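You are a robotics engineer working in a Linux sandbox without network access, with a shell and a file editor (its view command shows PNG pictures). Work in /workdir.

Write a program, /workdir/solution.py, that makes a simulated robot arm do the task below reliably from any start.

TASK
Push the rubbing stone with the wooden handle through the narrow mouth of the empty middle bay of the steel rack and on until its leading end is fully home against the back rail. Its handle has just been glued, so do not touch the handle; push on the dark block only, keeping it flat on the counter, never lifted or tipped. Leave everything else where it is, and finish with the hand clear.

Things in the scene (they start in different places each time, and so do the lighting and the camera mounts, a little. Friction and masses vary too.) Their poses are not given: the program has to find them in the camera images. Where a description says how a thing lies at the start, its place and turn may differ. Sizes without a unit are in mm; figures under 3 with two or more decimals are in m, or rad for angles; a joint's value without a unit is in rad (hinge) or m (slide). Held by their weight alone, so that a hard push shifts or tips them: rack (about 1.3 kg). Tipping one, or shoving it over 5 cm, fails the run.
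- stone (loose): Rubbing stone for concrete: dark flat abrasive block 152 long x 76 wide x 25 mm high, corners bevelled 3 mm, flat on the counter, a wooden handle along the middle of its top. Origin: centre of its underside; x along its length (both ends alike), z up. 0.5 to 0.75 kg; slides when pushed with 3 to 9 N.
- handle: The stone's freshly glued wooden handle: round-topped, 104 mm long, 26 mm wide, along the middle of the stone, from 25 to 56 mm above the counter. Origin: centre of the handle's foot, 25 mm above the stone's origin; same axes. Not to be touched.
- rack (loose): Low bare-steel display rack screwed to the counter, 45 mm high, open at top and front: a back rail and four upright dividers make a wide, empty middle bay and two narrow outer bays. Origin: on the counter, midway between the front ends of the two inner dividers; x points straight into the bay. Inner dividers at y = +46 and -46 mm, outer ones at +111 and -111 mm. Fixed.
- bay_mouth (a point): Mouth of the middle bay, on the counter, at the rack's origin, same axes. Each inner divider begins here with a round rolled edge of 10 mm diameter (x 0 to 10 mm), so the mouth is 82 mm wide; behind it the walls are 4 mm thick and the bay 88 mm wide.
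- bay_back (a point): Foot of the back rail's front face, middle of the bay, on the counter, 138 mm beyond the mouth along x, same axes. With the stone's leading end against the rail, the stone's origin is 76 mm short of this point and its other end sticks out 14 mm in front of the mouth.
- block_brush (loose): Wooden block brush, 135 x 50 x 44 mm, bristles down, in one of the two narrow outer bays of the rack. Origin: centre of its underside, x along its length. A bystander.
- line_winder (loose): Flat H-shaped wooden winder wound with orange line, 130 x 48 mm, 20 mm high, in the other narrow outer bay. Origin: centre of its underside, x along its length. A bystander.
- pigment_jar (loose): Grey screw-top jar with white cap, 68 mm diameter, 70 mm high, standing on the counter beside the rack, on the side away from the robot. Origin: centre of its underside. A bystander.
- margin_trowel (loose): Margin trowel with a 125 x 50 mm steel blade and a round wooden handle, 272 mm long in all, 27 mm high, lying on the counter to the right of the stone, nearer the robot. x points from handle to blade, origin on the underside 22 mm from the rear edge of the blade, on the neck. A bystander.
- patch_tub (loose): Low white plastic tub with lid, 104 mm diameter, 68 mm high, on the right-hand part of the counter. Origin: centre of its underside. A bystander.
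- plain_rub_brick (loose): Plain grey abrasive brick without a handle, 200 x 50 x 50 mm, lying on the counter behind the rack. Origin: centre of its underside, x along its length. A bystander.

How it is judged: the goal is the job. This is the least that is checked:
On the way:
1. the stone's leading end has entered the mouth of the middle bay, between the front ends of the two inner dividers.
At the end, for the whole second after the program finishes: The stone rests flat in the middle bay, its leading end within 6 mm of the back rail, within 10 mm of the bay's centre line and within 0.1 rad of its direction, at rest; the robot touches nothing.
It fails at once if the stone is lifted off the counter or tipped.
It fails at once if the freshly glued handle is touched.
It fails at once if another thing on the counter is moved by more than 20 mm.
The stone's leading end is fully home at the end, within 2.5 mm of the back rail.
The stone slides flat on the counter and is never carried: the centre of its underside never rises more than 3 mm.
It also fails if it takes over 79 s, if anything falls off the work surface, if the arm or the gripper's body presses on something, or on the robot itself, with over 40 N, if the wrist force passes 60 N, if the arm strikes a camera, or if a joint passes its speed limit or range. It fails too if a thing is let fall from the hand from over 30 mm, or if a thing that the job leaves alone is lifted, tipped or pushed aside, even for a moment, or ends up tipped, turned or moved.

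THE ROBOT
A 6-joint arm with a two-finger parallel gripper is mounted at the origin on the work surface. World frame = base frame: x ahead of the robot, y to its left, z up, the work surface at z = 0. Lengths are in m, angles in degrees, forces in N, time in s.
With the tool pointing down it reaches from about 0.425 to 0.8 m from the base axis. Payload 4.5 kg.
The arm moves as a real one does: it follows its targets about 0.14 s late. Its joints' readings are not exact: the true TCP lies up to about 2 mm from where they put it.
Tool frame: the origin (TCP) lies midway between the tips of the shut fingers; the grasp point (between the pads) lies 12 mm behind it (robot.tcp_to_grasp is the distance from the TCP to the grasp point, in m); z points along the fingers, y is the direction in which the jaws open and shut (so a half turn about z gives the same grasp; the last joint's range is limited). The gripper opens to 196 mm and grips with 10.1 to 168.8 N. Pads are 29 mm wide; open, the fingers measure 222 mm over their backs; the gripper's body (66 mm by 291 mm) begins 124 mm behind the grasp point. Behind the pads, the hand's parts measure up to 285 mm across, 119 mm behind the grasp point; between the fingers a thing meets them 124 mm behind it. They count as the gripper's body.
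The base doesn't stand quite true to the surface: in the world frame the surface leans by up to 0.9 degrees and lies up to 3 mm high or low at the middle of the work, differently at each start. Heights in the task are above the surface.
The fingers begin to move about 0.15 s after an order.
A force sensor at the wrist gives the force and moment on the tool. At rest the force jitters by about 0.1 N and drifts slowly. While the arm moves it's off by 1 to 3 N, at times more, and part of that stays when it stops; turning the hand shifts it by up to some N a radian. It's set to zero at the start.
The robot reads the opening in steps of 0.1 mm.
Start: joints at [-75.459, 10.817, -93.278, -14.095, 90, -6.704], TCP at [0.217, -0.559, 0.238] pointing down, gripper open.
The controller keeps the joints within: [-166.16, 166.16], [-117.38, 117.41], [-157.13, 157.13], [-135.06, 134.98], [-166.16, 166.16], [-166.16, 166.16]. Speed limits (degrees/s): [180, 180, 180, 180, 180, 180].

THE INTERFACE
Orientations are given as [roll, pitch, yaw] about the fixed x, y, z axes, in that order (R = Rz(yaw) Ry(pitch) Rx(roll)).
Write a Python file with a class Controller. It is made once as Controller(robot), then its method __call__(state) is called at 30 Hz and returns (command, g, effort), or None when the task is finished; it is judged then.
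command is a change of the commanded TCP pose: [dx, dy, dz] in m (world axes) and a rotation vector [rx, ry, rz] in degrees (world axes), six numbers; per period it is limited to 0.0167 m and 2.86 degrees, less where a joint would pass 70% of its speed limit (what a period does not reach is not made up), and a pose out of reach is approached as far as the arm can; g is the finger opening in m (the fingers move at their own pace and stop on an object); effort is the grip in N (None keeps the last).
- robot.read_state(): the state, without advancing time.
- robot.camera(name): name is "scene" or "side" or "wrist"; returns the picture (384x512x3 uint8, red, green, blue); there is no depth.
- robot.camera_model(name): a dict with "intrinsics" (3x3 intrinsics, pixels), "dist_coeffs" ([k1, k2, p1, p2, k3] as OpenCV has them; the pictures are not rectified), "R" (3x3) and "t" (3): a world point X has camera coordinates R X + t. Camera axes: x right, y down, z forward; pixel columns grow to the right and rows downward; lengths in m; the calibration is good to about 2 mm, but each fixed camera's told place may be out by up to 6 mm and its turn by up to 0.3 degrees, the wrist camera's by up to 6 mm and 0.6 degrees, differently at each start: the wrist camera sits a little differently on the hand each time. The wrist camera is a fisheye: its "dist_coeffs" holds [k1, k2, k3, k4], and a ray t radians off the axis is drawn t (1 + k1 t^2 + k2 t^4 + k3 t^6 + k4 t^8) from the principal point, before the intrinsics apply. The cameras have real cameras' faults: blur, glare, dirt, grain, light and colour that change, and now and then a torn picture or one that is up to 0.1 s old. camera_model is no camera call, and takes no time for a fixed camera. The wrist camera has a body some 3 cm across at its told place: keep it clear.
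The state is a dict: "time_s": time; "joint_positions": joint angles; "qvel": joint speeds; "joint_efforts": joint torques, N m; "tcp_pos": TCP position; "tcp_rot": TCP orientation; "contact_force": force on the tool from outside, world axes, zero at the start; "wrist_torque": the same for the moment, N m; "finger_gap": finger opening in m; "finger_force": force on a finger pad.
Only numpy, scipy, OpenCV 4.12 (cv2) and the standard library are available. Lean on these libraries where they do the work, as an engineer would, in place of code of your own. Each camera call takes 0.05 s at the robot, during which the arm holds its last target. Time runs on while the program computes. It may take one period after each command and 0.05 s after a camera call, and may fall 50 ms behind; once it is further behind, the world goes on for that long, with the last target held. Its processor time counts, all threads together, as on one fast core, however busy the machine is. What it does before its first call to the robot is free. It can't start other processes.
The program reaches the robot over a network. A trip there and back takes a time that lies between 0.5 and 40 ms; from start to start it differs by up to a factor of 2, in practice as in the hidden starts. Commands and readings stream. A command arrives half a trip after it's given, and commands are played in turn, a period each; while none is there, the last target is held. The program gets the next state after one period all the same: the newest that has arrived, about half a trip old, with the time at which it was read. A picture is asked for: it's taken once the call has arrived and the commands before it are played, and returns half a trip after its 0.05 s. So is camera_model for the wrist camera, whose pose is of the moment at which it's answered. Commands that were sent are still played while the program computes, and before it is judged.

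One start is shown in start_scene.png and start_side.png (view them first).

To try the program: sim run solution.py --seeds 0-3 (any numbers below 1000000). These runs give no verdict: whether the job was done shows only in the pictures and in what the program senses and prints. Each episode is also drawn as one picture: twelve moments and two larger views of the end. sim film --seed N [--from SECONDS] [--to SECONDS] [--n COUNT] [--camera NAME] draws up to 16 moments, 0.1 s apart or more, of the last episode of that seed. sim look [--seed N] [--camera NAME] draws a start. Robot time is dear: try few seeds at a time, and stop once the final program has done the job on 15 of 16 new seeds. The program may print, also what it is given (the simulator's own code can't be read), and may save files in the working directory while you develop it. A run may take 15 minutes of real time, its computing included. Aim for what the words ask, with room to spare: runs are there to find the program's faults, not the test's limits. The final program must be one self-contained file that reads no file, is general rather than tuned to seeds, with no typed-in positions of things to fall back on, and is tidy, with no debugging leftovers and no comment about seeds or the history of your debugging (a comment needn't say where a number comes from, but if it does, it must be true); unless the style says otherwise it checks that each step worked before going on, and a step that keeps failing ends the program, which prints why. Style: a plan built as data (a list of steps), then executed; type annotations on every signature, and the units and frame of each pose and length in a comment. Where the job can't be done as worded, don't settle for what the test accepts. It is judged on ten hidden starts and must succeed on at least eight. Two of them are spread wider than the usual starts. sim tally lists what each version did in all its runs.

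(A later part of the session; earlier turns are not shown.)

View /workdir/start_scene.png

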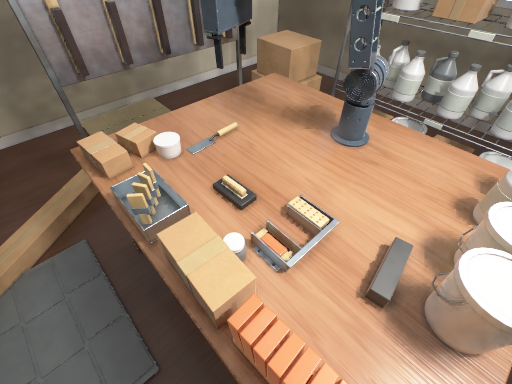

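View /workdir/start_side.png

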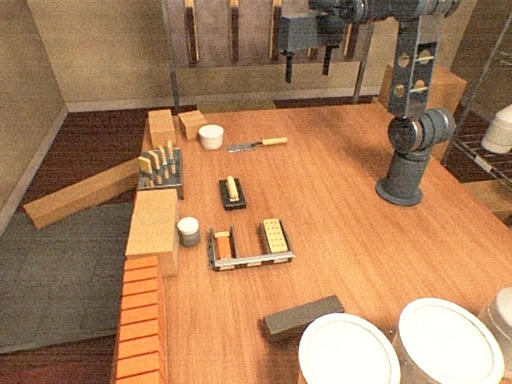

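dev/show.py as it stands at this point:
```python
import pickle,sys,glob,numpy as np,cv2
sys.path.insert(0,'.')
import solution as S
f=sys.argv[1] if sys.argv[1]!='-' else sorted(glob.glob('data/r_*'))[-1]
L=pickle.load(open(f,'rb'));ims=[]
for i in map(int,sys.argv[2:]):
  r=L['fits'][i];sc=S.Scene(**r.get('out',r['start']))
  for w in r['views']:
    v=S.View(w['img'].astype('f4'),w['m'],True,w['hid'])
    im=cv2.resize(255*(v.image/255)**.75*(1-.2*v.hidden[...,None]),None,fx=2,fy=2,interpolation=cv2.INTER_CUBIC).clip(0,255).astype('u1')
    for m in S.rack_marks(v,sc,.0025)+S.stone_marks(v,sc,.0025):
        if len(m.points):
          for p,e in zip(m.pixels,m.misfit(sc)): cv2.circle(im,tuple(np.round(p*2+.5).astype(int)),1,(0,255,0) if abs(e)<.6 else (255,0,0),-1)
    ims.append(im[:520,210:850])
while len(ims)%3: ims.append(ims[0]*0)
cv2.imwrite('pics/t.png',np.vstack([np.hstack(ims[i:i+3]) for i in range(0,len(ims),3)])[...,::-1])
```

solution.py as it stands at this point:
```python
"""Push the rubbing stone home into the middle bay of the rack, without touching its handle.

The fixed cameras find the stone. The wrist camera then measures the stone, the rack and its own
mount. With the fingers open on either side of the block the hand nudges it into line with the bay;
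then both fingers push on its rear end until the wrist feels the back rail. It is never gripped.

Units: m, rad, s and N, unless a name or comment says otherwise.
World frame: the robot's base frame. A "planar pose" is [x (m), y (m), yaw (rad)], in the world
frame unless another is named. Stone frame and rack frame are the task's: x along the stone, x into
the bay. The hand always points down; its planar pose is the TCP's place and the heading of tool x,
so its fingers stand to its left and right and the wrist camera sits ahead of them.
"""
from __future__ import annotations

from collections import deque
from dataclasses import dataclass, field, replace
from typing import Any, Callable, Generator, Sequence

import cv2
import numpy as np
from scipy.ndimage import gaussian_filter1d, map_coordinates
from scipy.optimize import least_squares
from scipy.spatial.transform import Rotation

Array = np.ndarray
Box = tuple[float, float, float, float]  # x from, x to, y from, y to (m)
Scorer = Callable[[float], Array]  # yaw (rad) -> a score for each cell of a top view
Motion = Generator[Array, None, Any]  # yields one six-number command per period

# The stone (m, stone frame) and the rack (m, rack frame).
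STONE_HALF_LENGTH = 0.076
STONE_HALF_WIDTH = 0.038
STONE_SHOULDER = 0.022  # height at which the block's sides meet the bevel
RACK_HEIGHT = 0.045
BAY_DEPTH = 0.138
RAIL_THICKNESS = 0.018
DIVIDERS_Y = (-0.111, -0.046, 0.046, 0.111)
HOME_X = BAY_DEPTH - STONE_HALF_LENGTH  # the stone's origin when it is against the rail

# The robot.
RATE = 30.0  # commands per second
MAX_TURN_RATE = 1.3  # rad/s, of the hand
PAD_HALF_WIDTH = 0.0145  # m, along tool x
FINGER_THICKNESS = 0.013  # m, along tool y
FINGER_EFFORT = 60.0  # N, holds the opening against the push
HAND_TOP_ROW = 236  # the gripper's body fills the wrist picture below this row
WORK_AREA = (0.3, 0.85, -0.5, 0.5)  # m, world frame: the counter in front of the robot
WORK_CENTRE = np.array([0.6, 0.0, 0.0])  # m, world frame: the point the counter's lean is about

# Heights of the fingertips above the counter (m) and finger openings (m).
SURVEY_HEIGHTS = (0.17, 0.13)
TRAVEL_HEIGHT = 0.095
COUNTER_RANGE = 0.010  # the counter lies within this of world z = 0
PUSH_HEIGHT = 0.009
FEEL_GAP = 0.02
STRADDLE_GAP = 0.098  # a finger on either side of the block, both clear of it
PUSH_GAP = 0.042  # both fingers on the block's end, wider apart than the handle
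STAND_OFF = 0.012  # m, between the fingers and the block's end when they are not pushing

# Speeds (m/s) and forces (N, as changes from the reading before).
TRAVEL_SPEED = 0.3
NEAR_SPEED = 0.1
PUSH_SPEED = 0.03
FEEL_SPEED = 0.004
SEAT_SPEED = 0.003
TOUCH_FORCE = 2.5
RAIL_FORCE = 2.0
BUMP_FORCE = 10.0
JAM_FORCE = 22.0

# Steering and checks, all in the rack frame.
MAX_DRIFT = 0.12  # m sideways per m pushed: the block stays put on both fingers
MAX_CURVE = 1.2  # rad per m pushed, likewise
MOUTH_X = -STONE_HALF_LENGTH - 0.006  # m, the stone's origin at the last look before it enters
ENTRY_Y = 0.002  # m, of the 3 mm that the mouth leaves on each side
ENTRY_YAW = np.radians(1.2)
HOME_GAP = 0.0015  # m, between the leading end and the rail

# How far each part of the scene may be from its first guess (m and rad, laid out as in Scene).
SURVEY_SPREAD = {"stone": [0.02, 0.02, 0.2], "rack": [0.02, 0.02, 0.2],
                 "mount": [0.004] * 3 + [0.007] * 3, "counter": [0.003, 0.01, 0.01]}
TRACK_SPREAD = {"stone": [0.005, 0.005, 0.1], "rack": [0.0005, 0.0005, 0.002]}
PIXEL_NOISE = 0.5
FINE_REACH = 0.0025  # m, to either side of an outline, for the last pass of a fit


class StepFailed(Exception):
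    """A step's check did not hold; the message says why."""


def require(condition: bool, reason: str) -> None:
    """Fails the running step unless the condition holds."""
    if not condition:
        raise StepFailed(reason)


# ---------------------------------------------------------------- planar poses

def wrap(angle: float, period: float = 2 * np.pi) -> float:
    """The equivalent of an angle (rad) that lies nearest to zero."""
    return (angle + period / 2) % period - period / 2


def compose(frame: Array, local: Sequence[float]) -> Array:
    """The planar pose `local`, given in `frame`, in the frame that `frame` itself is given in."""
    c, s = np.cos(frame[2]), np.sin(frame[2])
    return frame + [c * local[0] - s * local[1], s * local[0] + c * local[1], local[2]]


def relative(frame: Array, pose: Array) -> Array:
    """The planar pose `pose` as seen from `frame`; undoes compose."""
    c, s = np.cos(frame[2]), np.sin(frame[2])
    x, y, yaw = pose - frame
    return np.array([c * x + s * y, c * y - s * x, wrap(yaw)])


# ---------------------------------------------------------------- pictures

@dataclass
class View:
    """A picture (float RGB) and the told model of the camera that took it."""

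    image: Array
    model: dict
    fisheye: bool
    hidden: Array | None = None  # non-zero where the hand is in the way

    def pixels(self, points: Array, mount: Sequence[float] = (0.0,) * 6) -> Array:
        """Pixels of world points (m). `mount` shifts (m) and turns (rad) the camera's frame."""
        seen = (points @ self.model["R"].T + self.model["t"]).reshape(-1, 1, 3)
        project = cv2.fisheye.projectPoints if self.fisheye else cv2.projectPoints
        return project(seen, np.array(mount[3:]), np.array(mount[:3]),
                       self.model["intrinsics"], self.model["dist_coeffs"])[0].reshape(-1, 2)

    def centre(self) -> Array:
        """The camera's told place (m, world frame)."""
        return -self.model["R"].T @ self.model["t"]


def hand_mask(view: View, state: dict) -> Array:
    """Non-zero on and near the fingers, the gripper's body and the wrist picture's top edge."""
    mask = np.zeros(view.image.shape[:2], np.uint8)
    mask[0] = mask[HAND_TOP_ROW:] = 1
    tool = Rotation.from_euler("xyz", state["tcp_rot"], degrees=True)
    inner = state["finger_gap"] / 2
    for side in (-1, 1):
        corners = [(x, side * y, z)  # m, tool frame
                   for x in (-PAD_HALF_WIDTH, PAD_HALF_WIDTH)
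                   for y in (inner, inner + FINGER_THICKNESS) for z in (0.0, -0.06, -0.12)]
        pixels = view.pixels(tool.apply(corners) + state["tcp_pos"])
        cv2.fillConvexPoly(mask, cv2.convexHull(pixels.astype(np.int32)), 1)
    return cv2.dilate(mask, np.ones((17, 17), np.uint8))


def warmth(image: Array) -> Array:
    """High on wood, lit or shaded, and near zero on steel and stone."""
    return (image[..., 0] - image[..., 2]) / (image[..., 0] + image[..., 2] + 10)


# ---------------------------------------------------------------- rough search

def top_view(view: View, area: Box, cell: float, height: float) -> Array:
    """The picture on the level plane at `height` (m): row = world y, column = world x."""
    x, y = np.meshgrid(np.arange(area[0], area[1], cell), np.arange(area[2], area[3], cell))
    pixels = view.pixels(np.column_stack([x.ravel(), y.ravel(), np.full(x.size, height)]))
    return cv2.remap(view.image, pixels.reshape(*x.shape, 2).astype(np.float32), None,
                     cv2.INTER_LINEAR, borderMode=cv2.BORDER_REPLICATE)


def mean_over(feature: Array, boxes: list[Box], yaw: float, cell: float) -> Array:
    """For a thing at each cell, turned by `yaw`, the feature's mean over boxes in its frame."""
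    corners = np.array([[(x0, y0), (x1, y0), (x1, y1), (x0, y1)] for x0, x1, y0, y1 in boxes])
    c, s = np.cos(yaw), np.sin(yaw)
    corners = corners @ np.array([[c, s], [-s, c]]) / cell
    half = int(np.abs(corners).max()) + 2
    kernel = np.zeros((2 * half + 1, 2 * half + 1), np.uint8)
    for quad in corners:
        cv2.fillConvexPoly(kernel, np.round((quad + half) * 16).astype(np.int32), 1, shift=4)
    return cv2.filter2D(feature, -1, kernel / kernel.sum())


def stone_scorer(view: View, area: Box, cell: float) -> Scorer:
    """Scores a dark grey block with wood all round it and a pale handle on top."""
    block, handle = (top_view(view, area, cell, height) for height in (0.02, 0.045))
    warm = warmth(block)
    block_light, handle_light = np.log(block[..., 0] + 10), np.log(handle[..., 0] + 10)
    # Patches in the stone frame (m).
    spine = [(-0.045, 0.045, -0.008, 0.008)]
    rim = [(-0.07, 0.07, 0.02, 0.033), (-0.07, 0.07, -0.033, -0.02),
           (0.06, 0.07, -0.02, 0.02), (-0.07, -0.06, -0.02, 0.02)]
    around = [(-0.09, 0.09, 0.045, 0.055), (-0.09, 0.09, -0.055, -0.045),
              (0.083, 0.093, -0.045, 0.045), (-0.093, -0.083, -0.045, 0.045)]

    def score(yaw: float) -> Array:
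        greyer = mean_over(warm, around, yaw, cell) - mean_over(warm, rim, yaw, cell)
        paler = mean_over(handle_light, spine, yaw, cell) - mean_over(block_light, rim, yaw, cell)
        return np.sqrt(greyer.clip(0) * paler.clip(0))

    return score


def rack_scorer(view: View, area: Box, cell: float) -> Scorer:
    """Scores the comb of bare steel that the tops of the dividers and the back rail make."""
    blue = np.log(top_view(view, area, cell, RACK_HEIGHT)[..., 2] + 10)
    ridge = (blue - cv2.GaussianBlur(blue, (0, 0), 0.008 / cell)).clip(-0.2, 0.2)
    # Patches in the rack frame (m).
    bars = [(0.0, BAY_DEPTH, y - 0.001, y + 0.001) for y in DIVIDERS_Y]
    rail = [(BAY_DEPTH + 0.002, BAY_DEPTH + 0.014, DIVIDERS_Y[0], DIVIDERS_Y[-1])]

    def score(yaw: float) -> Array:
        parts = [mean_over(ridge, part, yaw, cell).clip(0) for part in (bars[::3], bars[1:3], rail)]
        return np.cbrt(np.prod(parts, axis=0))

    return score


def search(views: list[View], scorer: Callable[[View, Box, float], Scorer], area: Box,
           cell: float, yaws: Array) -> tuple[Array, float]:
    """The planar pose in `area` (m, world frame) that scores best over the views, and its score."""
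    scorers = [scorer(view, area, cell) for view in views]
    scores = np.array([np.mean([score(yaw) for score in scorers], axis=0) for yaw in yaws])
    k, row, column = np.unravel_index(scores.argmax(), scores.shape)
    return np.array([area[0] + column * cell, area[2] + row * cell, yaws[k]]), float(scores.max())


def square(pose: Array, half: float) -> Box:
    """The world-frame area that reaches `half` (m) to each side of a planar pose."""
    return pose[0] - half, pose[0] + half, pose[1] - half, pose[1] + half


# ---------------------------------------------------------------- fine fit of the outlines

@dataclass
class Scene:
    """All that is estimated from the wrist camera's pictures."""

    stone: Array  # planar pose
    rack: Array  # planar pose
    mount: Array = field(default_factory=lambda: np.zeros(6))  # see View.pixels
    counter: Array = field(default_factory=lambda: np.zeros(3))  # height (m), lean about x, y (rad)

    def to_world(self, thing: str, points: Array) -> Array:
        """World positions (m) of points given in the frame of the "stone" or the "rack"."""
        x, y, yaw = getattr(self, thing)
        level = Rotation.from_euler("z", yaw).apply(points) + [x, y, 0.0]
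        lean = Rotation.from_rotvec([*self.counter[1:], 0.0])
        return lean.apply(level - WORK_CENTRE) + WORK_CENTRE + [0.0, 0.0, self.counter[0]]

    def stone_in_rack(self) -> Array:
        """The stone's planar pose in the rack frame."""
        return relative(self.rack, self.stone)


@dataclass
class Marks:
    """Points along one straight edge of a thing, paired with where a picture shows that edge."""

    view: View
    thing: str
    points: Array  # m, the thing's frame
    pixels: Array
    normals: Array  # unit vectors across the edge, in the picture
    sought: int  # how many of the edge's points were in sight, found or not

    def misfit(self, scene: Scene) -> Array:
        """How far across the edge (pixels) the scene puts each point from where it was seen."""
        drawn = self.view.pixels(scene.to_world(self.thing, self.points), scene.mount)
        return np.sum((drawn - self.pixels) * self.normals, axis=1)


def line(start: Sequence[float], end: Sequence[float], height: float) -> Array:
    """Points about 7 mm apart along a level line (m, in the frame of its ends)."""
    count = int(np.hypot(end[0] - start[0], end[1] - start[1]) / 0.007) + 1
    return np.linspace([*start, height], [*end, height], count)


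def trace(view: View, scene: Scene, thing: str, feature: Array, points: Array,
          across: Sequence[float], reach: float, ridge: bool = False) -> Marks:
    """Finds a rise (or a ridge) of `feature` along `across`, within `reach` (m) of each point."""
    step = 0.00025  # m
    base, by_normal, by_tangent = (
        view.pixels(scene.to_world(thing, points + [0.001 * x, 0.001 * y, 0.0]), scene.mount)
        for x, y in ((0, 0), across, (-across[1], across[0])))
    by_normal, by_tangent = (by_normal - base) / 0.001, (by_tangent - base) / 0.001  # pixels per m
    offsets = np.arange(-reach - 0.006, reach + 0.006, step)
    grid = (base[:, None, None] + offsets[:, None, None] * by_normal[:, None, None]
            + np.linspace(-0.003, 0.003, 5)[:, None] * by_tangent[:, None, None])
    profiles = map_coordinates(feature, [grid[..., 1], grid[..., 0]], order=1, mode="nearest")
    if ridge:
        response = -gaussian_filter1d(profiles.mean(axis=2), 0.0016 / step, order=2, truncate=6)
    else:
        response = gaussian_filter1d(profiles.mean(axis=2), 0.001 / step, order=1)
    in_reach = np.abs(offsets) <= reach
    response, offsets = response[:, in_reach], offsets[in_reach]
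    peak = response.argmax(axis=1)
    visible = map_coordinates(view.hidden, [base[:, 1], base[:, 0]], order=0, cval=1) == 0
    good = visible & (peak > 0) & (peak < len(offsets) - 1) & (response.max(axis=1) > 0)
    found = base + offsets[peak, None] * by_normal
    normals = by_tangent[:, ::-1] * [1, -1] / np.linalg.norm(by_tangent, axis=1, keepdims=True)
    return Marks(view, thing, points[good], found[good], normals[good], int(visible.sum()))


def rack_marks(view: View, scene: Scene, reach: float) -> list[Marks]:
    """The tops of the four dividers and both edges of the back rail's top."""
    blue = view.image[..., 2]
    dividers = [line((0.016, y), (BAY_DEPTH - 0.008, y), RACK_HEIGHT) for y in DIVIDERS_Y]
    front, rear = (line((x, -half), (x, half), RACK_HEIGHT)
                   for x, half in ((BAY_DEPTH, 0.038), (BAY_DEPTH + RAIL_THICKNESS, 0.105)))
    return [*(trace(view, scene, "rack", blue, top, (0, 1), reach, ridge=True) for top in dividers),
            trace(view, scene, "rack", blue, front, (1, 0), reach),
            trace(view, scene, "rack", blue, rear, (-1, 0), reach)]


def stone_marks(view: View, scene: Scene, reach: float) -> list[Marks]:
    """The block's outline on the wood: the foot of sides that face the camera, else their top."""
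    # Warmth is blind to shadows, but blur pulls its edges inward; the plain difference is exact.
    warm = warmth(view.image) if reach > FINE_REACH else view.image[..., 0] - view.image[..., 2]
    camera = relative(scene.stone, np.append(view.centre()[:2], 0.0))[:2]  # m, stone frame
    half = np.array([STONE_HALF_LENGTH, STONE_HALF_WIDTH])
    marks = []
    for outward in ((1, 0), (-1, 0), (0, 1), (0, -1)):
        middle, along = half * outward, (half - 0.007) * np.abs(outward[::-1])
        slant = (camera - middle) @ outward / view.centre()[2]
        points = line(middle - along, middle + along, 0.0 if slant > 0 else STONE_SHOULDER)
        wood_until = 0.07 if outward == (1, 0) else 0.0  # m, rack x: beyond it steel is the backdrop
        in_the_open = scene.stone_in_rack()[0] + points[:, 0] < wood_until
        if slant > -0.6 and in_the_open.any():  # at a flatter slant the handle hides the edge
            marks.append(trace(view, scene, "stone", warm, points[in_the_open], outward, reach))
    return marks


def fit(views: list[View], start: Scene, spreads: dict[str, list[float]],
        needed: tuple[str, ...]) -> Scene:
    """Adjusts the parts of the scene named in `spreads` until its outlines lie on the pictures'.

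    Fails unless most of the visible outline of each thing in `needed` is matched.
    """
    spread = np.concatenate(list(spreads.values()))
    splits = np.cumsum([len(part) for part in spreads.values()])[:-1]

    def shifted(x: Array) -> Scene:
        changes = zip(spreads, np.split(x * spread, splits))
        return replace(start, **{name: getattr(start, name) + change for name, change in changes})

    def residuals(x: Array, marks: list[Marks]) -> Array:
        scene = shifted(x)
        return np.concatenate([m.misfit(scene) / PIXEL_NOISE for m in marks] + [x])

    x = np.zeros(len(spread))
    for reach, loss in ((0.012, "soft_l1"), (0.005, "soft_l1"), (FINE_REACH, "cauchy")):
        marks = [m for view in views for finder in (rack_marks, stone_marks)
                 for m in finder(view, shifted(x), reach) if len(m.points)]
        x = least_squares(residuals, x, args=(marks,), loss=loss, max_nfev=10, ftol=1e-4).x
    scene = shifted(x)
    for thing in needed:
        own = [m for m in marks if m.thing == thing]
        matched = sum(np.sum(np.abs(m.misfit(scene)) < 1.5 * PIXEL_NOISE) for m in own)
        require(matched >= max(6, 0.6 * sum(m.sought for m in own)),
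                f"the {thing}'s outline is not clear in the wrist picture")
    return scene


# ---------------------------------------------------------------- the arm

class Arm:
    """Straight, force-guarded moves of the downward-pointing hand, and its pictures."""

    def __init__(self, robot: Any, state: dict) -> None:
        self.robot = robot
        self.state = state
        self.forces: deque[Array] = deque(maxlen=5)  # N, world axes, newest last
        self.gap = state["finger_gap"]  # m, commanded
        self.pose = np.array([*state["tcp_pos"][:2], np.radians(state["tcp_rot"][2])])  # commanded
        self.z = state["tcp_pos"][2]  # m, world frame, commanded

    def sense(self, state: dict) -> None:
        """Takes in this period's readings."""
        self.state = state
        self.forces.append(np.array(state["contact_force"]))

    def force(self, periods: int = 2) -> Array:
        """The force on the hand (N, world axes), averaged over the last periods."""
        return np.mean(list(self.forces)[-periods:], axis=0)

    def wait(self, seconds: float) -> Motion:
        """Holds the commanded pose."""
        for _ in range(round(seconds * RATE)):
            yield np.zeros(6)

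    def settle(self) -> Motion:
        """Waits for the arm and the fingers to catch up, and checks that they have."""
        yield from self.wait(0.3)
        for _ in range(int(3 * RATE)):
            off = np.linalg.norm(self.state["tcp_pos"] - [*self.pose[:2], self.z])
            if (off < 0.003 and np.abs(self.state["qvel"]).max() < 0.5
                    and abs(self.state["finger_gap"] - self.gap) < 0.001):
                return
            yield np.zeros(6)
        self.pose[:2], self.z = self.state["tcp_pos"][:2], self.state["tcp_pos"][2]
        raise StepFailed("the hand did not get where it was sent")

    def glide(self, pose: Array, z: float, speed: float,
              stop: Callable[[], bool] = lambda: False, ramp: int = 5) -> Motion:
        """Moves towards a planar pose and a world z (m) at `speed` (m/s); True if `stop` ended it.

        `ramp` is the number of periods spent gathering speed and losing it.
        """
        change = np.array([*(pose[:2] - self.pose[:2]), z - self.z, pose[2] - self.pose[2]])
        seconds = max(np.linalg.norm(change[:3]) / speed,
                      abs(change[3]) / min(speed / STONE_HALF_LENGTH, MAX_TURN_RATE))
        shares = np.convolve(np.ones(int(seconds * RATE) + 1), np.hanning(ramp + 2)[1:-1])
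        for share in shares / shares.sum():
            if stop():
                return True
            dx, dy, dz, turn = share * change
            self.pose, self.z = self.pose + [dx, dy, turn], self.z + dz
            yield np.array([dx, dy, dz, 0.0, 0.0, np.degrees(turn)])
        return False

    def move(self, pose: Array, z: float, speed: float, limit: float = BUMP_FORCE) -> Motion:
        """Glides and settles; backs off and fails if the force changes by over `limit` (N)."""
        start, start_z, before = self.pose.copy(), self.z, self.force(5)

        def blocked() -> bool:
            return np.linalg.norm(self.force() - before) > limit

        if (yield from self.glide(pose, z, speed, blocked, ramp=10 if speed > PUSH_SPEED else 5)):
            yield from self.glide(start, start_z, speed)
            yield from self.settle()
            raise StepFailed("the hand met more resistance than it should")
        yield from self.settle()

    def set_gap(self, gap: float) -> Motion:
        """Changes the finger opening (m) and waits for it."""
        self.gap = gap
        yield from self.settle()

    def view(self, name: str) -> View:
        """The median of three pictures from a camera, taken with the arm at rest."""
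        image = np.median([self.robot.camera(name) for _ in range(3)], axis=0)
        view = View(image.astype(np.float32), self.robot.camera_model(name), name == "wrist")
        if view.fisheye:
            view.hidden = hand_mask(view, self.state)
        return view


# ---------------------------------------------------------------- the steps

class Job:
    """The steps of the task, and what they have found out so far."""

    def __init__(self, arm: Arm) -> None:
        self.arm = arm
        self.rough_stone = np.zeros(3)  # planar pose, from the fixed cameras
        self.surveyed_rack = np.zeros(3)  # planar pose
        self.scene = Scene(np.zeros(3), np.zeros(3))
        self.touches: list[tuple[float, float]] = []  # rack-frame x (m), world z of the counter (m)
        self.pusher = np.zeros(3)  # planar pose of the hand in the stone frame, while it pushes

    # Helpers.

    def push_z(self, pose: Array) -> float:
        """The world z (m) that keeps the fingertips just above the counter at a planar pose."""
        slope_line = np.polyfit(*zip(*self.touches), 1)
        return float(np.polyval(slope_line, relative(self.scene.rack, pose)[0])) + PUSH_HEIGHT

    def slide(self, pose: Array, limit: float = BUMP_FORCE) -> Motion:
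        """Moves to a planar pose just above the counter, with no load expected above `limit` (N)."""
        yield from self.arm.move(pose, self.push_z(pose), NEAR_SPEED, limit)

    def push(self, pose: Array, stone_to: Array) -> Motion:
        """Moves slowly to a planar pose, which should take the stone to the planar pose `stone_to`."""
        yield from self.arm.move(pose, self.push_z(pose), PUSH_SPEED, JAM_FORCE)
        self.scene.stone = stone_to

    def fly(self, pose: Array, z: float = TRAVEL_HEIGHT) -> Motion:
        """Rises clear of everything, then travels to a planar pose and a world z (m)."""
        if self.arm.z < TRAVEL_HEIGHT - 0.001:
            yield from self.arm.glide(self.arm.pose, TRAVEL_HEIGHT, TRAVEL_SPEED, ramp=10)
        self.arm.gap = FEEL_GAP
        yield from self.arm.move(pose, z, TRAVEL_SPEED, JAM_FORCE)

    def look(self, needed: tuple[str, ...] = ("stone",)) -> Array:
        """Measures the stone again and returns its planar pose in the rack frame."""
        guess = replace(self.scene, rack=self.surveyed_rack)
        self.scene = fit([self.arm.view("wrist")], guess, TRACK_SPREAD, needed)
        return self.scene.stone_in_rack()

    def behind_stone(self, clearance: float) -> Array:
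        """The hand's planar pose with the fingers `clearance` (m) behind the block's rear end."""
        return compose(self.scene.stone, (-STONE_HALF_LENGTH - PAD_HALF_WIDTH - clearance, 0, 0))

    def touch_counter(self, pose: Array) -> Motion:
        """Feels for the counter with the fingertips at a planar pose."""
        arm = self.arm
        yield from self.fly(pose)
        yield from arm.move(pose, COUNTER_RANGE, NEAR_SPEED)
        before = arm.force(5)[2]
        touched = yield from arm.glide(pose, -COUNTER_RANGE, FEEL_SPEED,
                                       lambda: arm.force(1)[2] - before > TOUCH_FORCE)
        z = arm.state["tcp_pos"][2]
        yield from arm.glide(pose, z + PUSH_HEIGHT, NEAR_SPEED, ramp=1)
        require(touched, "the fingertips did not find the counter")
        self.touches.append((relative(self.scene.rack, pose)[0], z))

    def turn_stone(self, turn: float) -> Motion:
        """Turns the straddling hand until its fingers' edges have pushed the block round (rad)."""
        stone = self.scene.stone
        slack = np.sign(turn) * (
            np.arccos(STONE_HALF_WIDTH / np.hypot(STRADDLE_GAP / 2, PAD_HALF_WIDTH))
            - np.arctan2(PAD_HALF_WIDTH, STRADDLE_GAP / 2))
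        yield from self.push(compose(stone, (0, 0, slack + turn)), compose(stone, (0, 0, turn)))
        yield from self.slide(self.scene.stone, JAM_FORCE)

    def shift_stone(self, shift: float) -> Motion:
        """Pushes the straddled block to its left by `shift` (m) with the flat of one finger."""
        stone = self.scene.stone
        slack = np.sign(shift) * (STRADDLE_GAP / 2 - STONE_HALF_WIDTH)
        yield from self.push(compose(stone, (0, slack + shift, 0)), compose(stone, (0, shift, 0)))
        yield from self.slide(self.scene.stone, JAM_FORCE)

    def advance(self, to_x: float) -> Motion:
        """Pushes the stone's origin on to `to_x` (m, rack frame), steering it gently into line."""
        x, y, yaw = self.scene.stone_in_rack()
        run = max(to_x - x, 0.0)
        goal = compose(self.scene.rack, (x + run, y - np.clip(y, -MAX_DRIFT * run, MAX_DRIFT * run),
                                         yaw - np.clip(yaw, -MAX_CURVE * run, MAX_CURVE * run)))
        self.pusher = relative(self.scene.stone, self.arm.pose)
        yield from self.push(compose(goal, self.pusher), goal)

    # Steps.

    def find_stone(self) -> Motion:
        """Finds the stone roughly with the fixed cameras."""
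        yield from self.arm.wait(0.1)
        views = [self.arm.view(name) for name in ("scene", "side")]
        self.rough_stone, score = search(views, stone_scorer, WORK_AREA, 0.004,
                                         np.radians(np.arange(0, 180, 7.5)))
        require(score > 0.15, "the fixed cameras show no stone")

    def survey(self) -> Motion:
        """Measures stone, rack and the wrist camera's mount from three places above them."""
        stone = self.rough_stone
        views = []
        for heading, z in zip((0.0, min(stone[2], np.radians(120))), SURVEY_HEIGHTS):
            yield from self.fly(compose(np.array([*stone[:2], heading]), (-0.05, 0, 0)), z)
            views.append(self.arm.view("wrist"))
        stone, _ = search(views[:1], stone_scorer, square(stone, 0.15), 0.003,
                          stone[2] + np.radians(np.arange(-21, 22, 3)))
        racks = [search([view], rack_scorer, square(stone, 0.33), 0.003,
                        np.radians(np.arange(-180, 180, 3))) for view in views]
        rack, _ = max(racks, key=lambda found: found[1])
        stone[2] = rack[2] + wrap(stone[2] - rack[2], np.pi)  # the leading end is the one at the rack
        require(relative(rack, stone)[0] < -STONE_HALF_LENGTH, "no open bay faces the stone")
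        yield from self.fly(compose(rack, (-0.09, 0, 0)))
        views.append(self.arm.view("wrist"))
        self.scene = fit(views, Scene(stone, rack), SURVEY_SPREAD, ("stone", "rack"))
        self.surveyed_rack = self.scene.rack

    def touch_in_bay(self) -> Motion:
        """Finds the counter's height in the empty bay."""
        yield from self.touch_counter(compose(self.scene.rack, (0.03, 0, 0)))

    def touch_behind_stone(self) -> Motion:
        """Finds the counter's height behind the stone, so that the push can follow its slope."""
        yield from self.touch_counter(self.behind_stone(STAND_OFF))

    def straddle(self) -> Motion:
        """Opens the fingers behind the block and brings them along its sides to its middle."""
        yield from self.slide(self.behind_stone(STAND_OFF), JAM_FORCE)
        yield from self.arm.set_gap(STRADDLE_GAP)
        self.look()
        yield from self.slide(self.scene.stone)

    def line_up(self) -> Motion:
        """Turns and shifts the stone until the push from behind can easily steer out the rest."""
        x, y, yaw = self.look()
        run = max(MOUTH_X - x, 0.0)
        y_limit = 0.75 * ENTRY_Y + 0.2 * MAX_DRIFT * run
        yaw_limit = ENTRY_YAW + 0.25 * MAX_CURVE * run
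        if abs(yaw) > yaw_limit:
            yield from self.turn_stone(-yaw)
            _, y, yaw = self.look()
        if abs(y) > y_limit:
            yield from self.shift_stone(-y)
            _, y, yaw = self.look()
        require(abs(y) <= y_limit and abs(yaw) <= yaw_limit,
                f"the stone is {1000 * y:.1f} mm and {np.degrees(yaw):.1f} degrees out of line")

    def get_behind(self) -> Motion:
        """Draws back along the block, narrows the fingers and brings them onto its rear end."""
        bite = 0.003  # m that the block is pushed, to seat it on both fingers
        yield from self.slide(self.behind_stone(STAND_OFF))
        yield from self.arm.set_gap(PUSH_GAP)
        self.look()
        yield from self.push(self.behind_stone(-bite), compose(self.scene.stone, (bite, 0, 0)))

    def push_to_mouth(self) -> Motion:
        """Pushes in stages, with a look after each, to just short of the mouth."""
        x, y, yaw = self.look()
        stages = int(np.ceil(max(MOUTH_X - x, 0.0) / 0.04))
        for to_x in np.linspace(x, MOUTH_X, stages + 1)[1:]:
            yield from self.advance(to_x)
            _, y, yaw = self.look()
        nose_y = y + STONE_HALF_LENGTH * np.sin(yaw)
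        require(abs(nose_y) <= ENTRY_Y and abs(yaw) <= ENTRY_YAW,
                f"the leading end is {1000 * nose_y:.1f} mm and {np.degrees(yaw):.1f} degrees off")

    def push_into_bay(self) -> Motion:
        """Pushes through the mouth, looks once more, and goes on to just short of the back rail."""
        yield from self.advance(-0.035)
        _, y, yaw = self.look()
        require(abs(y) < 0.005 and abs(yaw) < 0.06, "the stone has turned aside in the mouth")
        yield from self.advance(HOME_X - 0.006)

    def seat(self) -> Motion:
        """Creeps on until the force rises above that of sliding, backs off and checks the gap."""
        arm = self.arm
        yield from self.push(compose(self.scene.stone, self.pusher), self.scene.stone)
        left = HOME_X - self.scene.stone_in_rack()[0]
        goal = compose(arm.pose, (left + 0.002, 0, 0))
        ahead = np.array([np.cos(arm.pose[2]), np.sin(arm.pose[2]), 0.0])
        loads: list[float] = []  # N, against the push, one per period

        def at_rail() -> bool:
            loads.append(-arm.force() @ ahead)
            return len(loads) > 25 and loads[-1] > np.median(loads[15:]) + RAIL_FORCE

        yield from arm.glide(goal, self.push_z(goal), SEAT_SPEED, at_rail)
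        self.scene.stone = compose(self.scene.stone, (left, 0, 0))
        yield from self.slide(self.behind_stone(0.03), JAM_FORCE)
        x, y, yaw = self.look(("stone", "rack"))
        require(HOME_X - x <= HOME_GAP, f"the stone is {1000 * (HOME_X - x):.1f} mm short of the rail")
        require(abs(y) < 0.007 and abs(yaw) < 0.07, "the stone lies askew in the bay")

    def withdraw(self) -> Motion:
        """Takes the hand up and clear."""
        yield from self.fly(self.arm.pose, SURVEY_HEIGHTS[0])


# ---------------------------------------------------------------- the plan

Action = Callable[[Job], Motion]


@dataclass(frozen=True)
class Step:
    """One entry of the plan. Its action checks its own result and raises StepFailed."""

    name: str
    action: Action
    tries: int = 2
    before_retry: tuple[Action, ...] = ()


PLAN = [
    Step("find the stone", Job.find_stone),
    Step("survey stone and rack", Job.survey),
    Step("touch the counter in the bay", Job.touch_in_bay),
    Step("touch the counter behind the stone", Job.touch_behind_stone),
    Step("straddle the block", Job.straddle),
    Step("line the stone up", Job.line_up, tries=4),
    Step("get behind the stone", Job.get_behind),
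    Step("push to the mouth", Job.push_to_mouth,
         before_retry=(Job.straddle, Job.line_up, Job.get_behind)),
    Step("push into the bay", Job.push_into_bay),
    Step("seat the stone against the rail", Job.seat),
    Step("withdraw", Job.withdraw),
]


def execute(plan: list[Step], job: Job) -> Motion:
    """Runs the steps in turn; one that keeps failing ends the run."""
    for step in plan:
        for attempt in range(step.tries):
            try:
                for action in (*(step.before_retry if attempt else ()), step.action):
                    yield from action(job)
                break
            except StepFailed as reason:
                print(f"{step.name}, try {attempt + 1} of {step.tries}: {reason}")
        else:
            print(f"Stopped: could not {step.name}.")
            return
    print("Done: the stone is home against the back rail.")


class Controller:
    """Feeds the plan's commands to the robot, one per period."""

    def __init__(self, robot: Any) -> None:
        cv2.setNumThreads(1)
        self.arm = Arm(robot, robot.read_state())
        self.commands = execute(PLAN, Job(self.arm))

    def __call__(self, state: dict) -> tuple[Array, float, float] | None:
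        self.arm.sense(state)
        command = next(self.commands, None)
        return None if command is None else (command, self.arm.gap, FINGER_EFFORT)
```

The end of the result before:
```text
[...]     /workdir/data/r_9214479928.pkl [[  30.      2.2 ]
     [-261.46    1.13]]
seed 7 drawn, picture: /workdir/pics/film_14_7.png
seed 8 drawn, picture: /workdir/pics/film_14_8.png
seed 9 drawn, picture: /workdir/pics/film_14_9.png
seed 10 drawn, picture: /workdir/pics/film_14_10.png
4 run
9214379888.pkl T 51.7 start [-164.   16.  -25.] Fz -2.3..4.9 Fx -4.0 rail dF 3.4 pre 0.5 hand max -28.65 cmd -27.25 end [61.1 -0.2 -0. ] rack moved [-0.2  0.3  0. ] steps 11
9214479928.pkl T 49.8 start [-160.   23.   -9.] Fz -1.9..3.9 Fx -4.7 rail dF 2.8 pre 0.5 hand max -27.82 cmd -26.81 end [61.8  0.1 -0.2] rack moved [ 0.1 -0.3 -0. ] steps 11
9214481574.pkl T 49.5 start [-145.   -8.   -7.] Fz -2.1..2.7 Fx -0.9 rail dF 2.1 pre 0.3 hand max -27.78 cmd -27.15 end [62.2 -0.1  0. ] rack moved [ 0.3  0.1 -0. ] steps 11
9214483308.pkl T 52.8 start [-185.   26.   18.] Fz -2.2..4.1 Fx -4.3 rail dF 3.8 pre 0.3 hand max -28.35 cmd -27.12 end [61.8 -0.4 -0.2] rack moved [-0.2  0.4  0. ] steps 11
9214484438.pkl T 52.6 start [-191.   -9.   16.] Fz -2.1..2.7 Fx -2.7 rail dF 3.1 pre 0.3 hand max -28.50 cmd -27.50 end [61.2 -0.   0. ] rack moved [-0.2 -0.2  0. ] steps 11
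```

```bash
cd /workdir; python3 - <<'E'
import pickle,glob,numpy as np
from scipy.optimize import least_squares
A=np.vstack([np.array(pickle.load(open(f,'rb'))['log']) for f in sorted(glob.glob('data/r_*'))[1:]])[::10]
q=np.radians(A[:,-6:]);x,y,z=A[:,1:4].T
r=x*np.cos(q[:,0])+y*np.sin(q[:,0]);l=-x*np.sin(q[:,0])+y*np.cos(q[:,0])
a,b=q[:,1],q[:,1]-q[:,2]
M=np.c_[np.sin(a),np.sin(b),np.cos(b),np.ones(len(a))];c=np.linalg.lstsq(M,r,rcond=None)[0];print(c,np.std(M@c-r),l.mean())
M=np.c_[np.cos(a),np.cos(b),np.sin(b),np.ones(len(a))];d=np.linalg.lstsq(M,z,rcond=None)[0];print(d)
print(A[:,-6:].min(0),A[:,-6:].max(0),np.hypot(x,y).min())
for R in(.33,.36,.39,.425):
  for Z in(0,.095,.17):
    s=least_squares(lambda p:[c@[np.sin(p[0]),np.sin(p[0]-p[1]),np.cos(p[0]-p[1]),1]-np.sqrt(R*R-l.mean()**2),d@[np.cos(p[0]),np.cos(p[0]-p[1]),np.sin(p[0]-p[1]),1]-Z],[0,-2.2]).x
    print(R,Z,np.degrees(s).round(0))
E
python3 dev/show.py data/r_9214479928.pkl 0
```

View /workdir/pics/film_14_10.png

```text
[ 0.37366058  0.31126643 -0.0010932   0.22329764] 0.0002130718696785776 0.07005639602952475
[ 0.37432151  0.30998437  0.00041413 -0.05424376]
[ -75.45927228  -20.47054165 -146.53398578  -72.32315442   89.90258331
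 -139.6844748 ] [ 19.59306003  33.76612039 -93.27780603 -14.07160185  90.08825337
  -1.11446887] 0.3879679297257897
0.33 0 [  13. -164.]
0.33 0.095 [ -22. -152.]
0.33 0.17 [ -32. -140.]
0.36 0 [  15. -159.]
0.36 0.095 [ -15. -148.]
0.36 0.17 [ -25. -137.]
0.39 0 [  16. -154.]
0.39 0.095 [  -9. -144.]
0.39 0.17 [ -19. -134.]
0.425 0 [  19. -147.]
0.425 0.095 [  -3. -139.]
0.425 0.17 [ -13. -130.]
```

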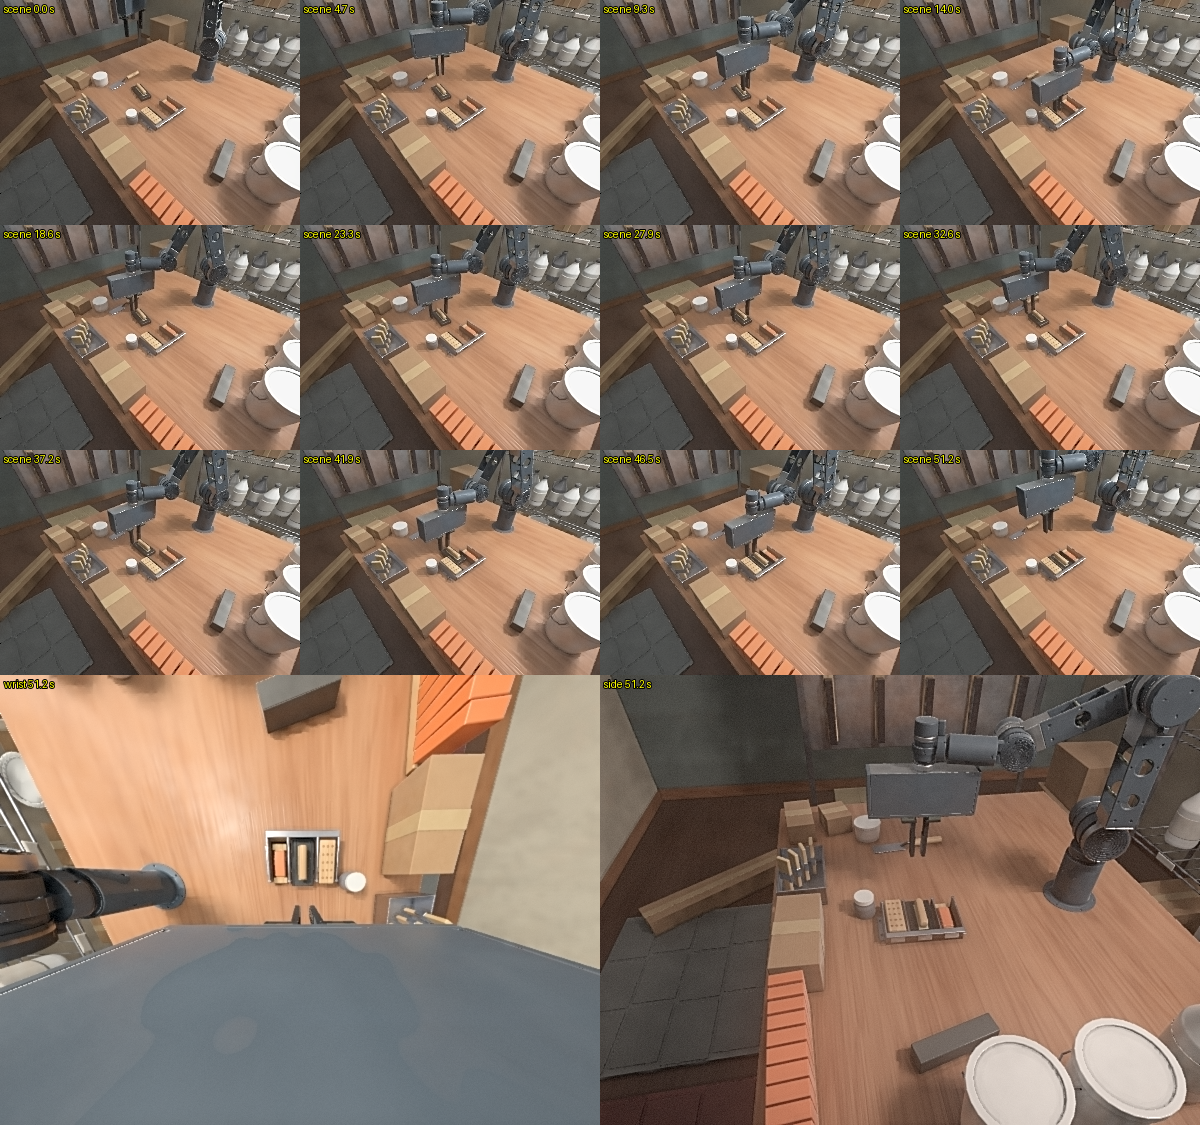

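```bash
cd /workdir; cat > dev/t4.py <<'E'
import pickle,glob,sys,numpy as np,cv2
sys.path.insert(0,'.')
import solution as S
from solution import *
cv2.setNumThreads(1)
def scorer2(view, area, cell):
    blue = np.log(top_view(view, area, cell, RACK_HEIGHT)[..., 2] + 10)
    ridge = (blue - cv2.GaussianBlur(blue, (0, 0), 0.008 / cell)).clip(-0.2, 0.2)
    parts = [(0.0, BAY_DEPTH, y - 0.001, y + 0.001) for y in DIVIDERS_Y]+[(BAY_DEPTH + 0.002, BAY_DEPTH + 0.014, DIVIDERS_Y[0], DIVIDERS_Y[-1])]
    return lambda yaw: np.prod([mean_over(ridge, [p], yaw, cell).clip(0.005) for p in parts],0)**.2
def margin(vs,sc,area,cell,yaws,true,per):
    f=[sc(v,area,cell) for v in vs];s=np.array([np.mean([g(y) for g in f],0) for y in yaws])
    X,Y=np.meshgrid(area[0]+cell*np.arange(s.shape[2]),area[2]+cell*np.arange(s.shape[1]))
    near=(np.hypot(X-true[0],Y-true[1])<(.02 if per>4 else .07))[None]&(np.abs(wrap(yaws-true[2],per))<(.12 if per>4 else 2))[:,None,None]
    k=np.unravel_index(np.where(near,0,s).argmax(),s.shape)
    return '%.3f/%.3f'%(s[near].max(),s[k])+(str((relative(true,np.array([X[k[1:]],Y[k[1:]],yaws[k[0]]]))*[1e3,1e3,57.3]).round().astype(int)))
for f in sorted(glob.glob('data/r_*'))[int(sys.argv[1]):]:
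    r=pickle.load(open(f,'rb'))['fits'][0]
    V=[View(w['img'].astype('f4'),w['m'],True,w['hid']) for w in r['views']]
    print(f[-8:],*[margin([v],sc,square(r['out']['stone'],.33),.003,np.radians(np.arange(-180,180,3)),r['out']['rack'],2*np.pi) for sc in (rack_scorer,scorer2) for v in V[:2]])
for f in sorted(glob.glob('data/p1_*')):
    d=pickle.load(open(f,'rb'))
    V=[View(np.median(v['img'],0).astype('f4'),v['m'],v['name']=='wrist') for v in d['views'][:2]]
    Y=np.radians(np.arange(0,180,7.5));t=search(V,stone_scorer,WORK_AREA,.004,Y)[0]
    print(margin(V,stone_scorer,WORK_AREA,.004,Y,t,np.pi))
E
python3 dev/t4.py 0
```

```text
3160.pkl 0.086/0.062[ 149    7 -179] 0.138/0.091[-3 74  1] 0.069/0.056[ 149    7 -179] 0.139/0.114[ 146   11 -179]
9888.pkl 0.130/0.085[ -3 -60  -1] 0.141/0.081[-3 68 -1] 0.128/0.095[ 140    7 -178] 0.138/0.093[ 140    4 -178]
9928.pkl 0.170/0.105[36  7  0] 0.166/0.102[45  7  0] 0.172/0.109[ 150   10 -177] 0.165/0.113[ 144    6 -180]
1574.pkl 0.139/0.093[ 141    3 -179] 0.158/0.096[ 141    3 -179] 0.128/0.097[ 141    3 -179] 0.153/0.113[ 138    3 -179]
3308.pkl 0.108/0.083[148   2  16] 0.107/0.073[ 1 68  1] 0.097/0.088[139   3  13] 0.112/0.087[145   4  13]
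4438.pkl 0.126/0.068[ -5 -66   1] 0.097/0.064[   5 -158    1] 0.140/0.079[ 133    0 -179] 0.114/0.075[134  -6  22]
0.378/0.226[ 180 -164  -23]
0.403/0.190[247  13  15]
0.358/0.188[278   0   8]
0.391/0.187[265 -71   0]
0.319/0.178[-310 -193   23]
0.383/0.204[277  40  15]
0.419/0.212[ 120 -154    0]
```

```bash
cd /workdir; python3 - <<'E'
s=open('solution.py').read()
def rep(a,b):
    global s
    assert s.count(a)==1,(s.count(a),a)
    s=s.replace(a,b)
rep("RAIL_FORCE = 2.0","RAIL_FORCE = 1.5")
rep("HOME_GAP = 0.0015","HOME_GAP = 0.0018")
rep("MAX_TURN_RATE =","INNER_REACH = 0.43  # m from the base axis\nMAX_TURN_RATE =")
rep('''            if (off < 0.003 and np.abs(self.state["qvel"]).max() < 0.5
''','''            twist = wrap(np.radians(self.state["tcp_rot"][2]) - self.pose[2])
            if (off < 0.003 and abs(twist) < 0.02 and np.abs(self.state["qvel"]).max() < 0.5
''')
rep('''        self.pose[:2], self.z = self.state["tcp_pos"][:2], self.state["tcp_pos"][2]
''','''        self.pose, self.z = self.measured()
''')
rep('''        self.pose = np.array([*state["tcp_pos"][:2], np.radians(state["tcp_rot"][2])])  # commanded
        self.z = state["tcp_pos"][2]  # m, world frame, commanded

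''','''        self.pose, self.z = self.measured()  # commanded planar pose and world z (m)

    def measured(self) -> tuple[Array, float]:
        """The hand's planar pose and world z (m), as the joints read."""
        x, y, z = self.state["tcp_pos"]
        return np.array([x, y, np.radians(self.state["tcp_rot"][2])]), z

''')
rep('''            off = np.linalg.norm(self.state["tcp_pos"] - [*self.pose[:2], self.z])
            twist = wrap(np.radians(self.state["tcp_rot"][2]) - self.pose[2])
            if (off < 0.003 and abs(twist) < 0.02 and np.abs(self.state["qvel"]).max() < 0.5
''','''            pose, z = self.measured()
            dx, dy, twist = relative(self.pose, pose)
            if (np.linalg.norm([dx, dy, z - self.z]) < 0.003 and abs(twist) < 0.02
                    and np.abs(self.state["qvel"]).max() < 0.5  # degrees/s
''')
rep('''        z = arm.state["tcp_pos"][2]
''','''        _, z = arm.measured()
''')
rep('''        stone = self.rough_stone
        views = []
        for heading, z in zip((0.0, min(stone[2], np.radians(120))), SURVEY_HEIGHTS):
            yield from self.fly(compose(np.array([*stone[:2], heading]), (-0.05, 0, 0)), z)
            views.append(self.arm.view("wrist"))
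''','''        stone = self.rough_stone
        headings = (0.0, np.clip(stone[2], np.radians(60), np.radians(120)))
        back, higher = self.viewpoint_shifts.pop(0)
        views = []
        for heading, z in zip(headings, SURVEY_HEIGHTS):
            pose = compose(np.array([*stone[:2], heading]), (-back, 0, 0))
            pose[:2] *= max(1.0, INNER_REACH / np.hypot(*pose[:2]))
            yield from self.fly(pose, z + higher)
            views.append(self.arm.view("wrist"))
''')
rep('''        self.surveyed_rack = np.zeros(3)  # planar pose
''','''        self.viewpoint_shifts = deque(SURVEY_SHIFTS)
        self.surveyed_rack = np.zeros(3)  # planar pose
''')
rep('''        back, higher = self.viewpoint_shifts.pop(0)
''','''        back, higher = self.viewpoint_shifts[0]
        self.viewpoint_shifts.rotate()
''')
rep("SURVEY_HEIGHTS = (0.17, 0.13)\n","SURVEY_HEIGHTS = (0.17, 0.13)\nSURVEY_SHIFTS = ((0.05, 0.0), (0.08, 0.05))  # m, back from the stone and higher; one pair per try\n")
rep('''Job.survey),''','''Job.survey, before_retry=(Job.find_stone,)),''')
rep('''        require(abs(y) < 0.007 and abs(yaw) < 0.07, "the stone lies askew in the bay")
''','''        require(abs(y) < 0.007 and abs(yaw) < 0.07, "the stone lies askew in the bay")
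        rack_shift = np.hypot(*(self.scene.rack - self.surveyed_rack)[:2])
        print(f"Seated (rail {'felt' if felt else 'not felt'}): {1000 * (HOME_X - x):.1f} mm from the "
              f"rail, {1000 * y:.1f} mm and {np.degrees(yaw):.1f} degrees off the centre line; "
              f"the rack is {1000 * rack_shift:.1f} mm from where it was surveyed.")
''')
rep("        yield from arm.glide(goal, self.push_z(goal), SEAT_SPEED, at_rail)","        felt = yield from arm.glide(goal, self.push_z(goal), SEAT_SPEED, at_rail)")
open('solution.py','w').write(s)
E
cat > dev/injA.py <<'E'

def _mess(job):
    yield from job.shift_stone(0.04); job.look()
    yield from job.turn_stone(np.radians(-40)-job.scene.stone_in_rack()[2]); job.look()
PLAN.insert(5,Step('mess',_mess))
E
cat > dev/injB.py <<'E'

_n={'m':0,'s':0}
def _mouth(job):
    yield from Job.push_to_mouth(job)
    _n['m']+=1
    if _n['m']==1:
        yield from job.push(compose(job.arm.pose,(0.002,0,0)),job.scene.stone)
        yield from Job.straddle(job); yield from job.shift_stone(0.004); yield from Job.get_behind(job)
        require(False,'injected')
def _seat(job):
    global RAIL_FORCE
    _n['s']+=1; RAIL_FORCE=-5 if _n['s']==1 else 1.5
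    yield from Job.seat(job)
E
cat > dev/injB.py <<'E'

_n={'m':0,'s':0}
def _mouth(job):
    global ENTRY_Y
    _n['m']+=1
    if _n['m']==1:
        job.look(); job.scene.rack=compose(job.scene.rack,(0,0.004,0))
        yield from job.advance(MOUTH_X)
    yield from Job.push_to_mouth(job)
def _seat(job):
    global RAIL_FORCE
    _n['s']+=1; RAIL_FORCE=-5 if _n['s']==1 else 1.5
    yield from Job.seat(job)
PLAN[7]=replace(PLAN[7],action=_mouth);PLAN[9]=replace(PLAN[9],action=_seat)
E
cat solution.py dev/injA.py dev/tail.py > dev/dbgA.py; cat solution.py dev/injB.py dev/tail.py > dev/dbgB.py; sim run dev/dbgA.py --seeds 11;  sim run dev/dbgB.py --seeds 12
```

```text
seed 11: ran (63.0 s, 2.97 s of it while the program computed)
  peaks (forces smoothed over 0.04 s; joint_speed as a share of its limit): {'wrist_N': 15.63, 'joint_speed': 0.41}
  printed:
    0.0 find the stone
    0.1 survey stone and rack
       7.8 fit exp [-185.17   34.25  -22.5 ] got [-195.11   29.95  -21.25] rack [492.29 -22.89  77.51] hand-in-stone [98.04  6.04 21.74] [-0.69  0.45  3.83] [-0.54  0.78 -0.3 ] [-1.21 -0.23 -0.45]
    7.8 touch the counter in the bay
    14.6 touch the counter behind the stone
    21.9 straddle the block
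       23.1 fit exp [-195.11   29.95  -21.25] got [-195.52   29.67  -21.23] rack [491.64 -22.84  77.52] hand-in-stone [-101.92   -0.07   -0.04]
    25.0 mess
       27.9 fit exp [-181.13   67.57  -21.22] got [-181.77   66.09  -21.35] rack [491.86 -22.66  77.51] hand-in-stone [0.1  1.14 0.13]
       31.8 fit exp [-181.64   66.55  -40.  ] got [-181.95   65.3   -39.46] rack [491.45 -22.89  77.53] hand-in-stone [ 0.08  0.71 -0.55]
    31.8 line the stone up
       31.8 fit exp [-182.15   66.06  -39.44] got [-181.92   65.32  -39.48] rack [491.48 -22.91  77.51] hand-in-stone [ 0.08  0.66 -0.52]
       36.8 fit exp [-182.12   66.09    0.  ] got [-182.11   65.03   -1.25] rack [492.18 -22.91  77.56] hand-in-stone [0.06 1.1  1.21]
       40.9 fit exp [-183.57   -0.02   -1.2 ] got [-182.06   -0.65   -1.71] rack [492.16 -22.86  77.57] hand-in-stone [-1.52  0.63  0.45]
    40.9 get behind the stone
       43.4 fit exp [-182.06   -0.7    -1.66] got [-181.95   -1.     -1.75] rack [492.06 -22.85  77.51] hand-in-stone [-102.61   -0.08    0.09]
    44.6 push to the mouth
       44.6 fit exp [-178.96   -0.87   -1.75] got [-180.12   -1.43   -2.14] rack [492.14 -22.86  77.52] hand-in-stone [-89.35  -0.14   0.39]
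       46.4 fit exp [-147.41    0.14    0.01] got [-147.41   -0.24   -0.14] rack [492.13 -22.86  77.53] hand-in-stone [-89.35  -0.08   0.52]
       48.2 fit exp [-114.71    0.12    0.02] got [-114.66    0.12   -0.03] rack [492.18 -22.87  77.55] hand-in-stone [-89.39  -0.11   0.53]
       50.0 fit exp [-82.     0.05   0.04] got [-82.     0.15  -0.  ] rack [492.25 -22.88  77.58] hand-in-stone [-89.39  -0.11   0.5 ]
    50.0 push into the bay
       52.3 fit exp [-35.     0.     0.07] got [-34.43  -0.05   0.19] rack [492.09 -23.32  77.49] hand-in-stone [-89.5   -0.03   0.41]
    56.1 seat the stone against the rail
       59.9 fit exp [61.54  0.08 -0.02] got [62.11 -0.42 -0.36] rack [492.02 -23.3   77.48] hand-in-stone [-120.62   -0.42    0.37]
    Seated (rail felt): -0.1 mm from the rail, -0.4 mm and -0.4 degrees off the centre line; the rack is 0.5 mm from where it was surveyed.
    59.9 withdraw
    Done: the stone is home against the back rail.
    /workdir/data/r_9214684822.pkl [[  30.     -2.8 ]
     [-290.64   -1.99]]
seed 11 drawn, picture: /workdir/pics/film_15_11.png
1 run
seed 12: ran (46.83 s, 3.15 s of it while the program computed)
  peaks (forces smoothed over 0.04 s; joint_speed as a share of its limit): {'wrist_N': 13.06, 'joint_speed': 0.42}
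  printed:
    0.0 find the stone
    0.1 survey stone and rack
       8.6 fit exp [-181.22  -25.66  -21.  ] got [-181.04  -19.06  -22.08] rack [548.88 110.24  81.57] hand-in-stone [77.78 56.6  21.51] [-1.95 -3.24 -3.36] [-0.37  0.11 -0.24] [ 0.91 -0.01 -0.48]
    8.6 touch the counter in the bay
    14.7 touch the counter behind the stone
    20.9 straddle the block
       22.2 fit exp [-181.04  -19.06  -22.08] got [-181.2   -19.39  -22.03] rack [548.59 110.27  81.55] hand-in-stone [-102.32    0.11   -0.04]
    24.2 line the stone up
       24.2 fit exp [-181.22  -19.04  -22.05] got [-181.22  -18.87  -22.2 ] rack [548.71 109.96  81.58] hand-in-stone [ 0.37 -0.14  0.14]
       28.3 fit exp [-181.51  -18.77    0.01] got [-182.92  -20.29   -1.39] rack [549.14 110.21  81.59] hand-in-stone [1.35 1.88 1.38]
       30.8 fit exp [-182.42   -0.33   -1.37] got [-183.99   -1.45   -2.02] rack [549.04 110.21  81.6 ] hand-in-stone [1.52 1.42 0.62]
    30.8 get behind the stone
       33.4 fit exp [-183.99   -1.7    -1.99] got [-183.82   -1.9    -1.7 ] rack [548.79 110.25  81.57] hand-in-stone [-102.67    0.63   -0.29]
    34.6 push to the mouth
       34.6 fit exp [-180.82   -1.9    -1.7 ] got [-181.35   -2.41   -2.09] rack [548.94 110.23  81.57] hand-in-stone [-90.    -0.03   0.39]
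       38.7 fit exp [-82.     3.94  -0.  ] got [-82.11   4.2   -0.03] rack [549.06 110.21  81.59] hand-in-stone [-89.89  -0.11   0.4 ]
       39.5 fit exp [-82.     3.98  -0.01] got [-81.98   4.21  -0.06] rack [549.06 110.21  81.59] hand-in-stone [-89.9   -0.17   0.43]
    push to the mouth, try 1 of 2: the leading end is 4.1 mm and -0.1 degrees off
       41.1 fit exp [-81.98   4.    -0.04] got [-82.13   4.24  -0.01] rack [549.03 110.22  81.59] hand-in-stone [-102.35   -0.     -0.04]
       43.1 fit exp [-82.13   4.07   0.  ] got [-81.79   4.03   0.26] rack [549.06 110.21  81.57] hand-in-stone [-0.34  0.22 -0.25]
       45.1 fit exp [-81.77  -0.18   0.25] got [-82.39  -1.89   0.34] rack [549.02 110.26  81.57] hand-in-stone [ 0.59  1.85 -0.09]
    push to the mouth, try 2 of 2: the stone is -1.9 mm and 0.3 degrees out of line
    Stopped: could not push to the mouth.
    /workdir/data/r_9214742136.pkl [[  30.      0.51]
     [-276.02    2.16]]
seed 12 drawn, picture: /workdir/pics/film_16_12.png
1 run
```

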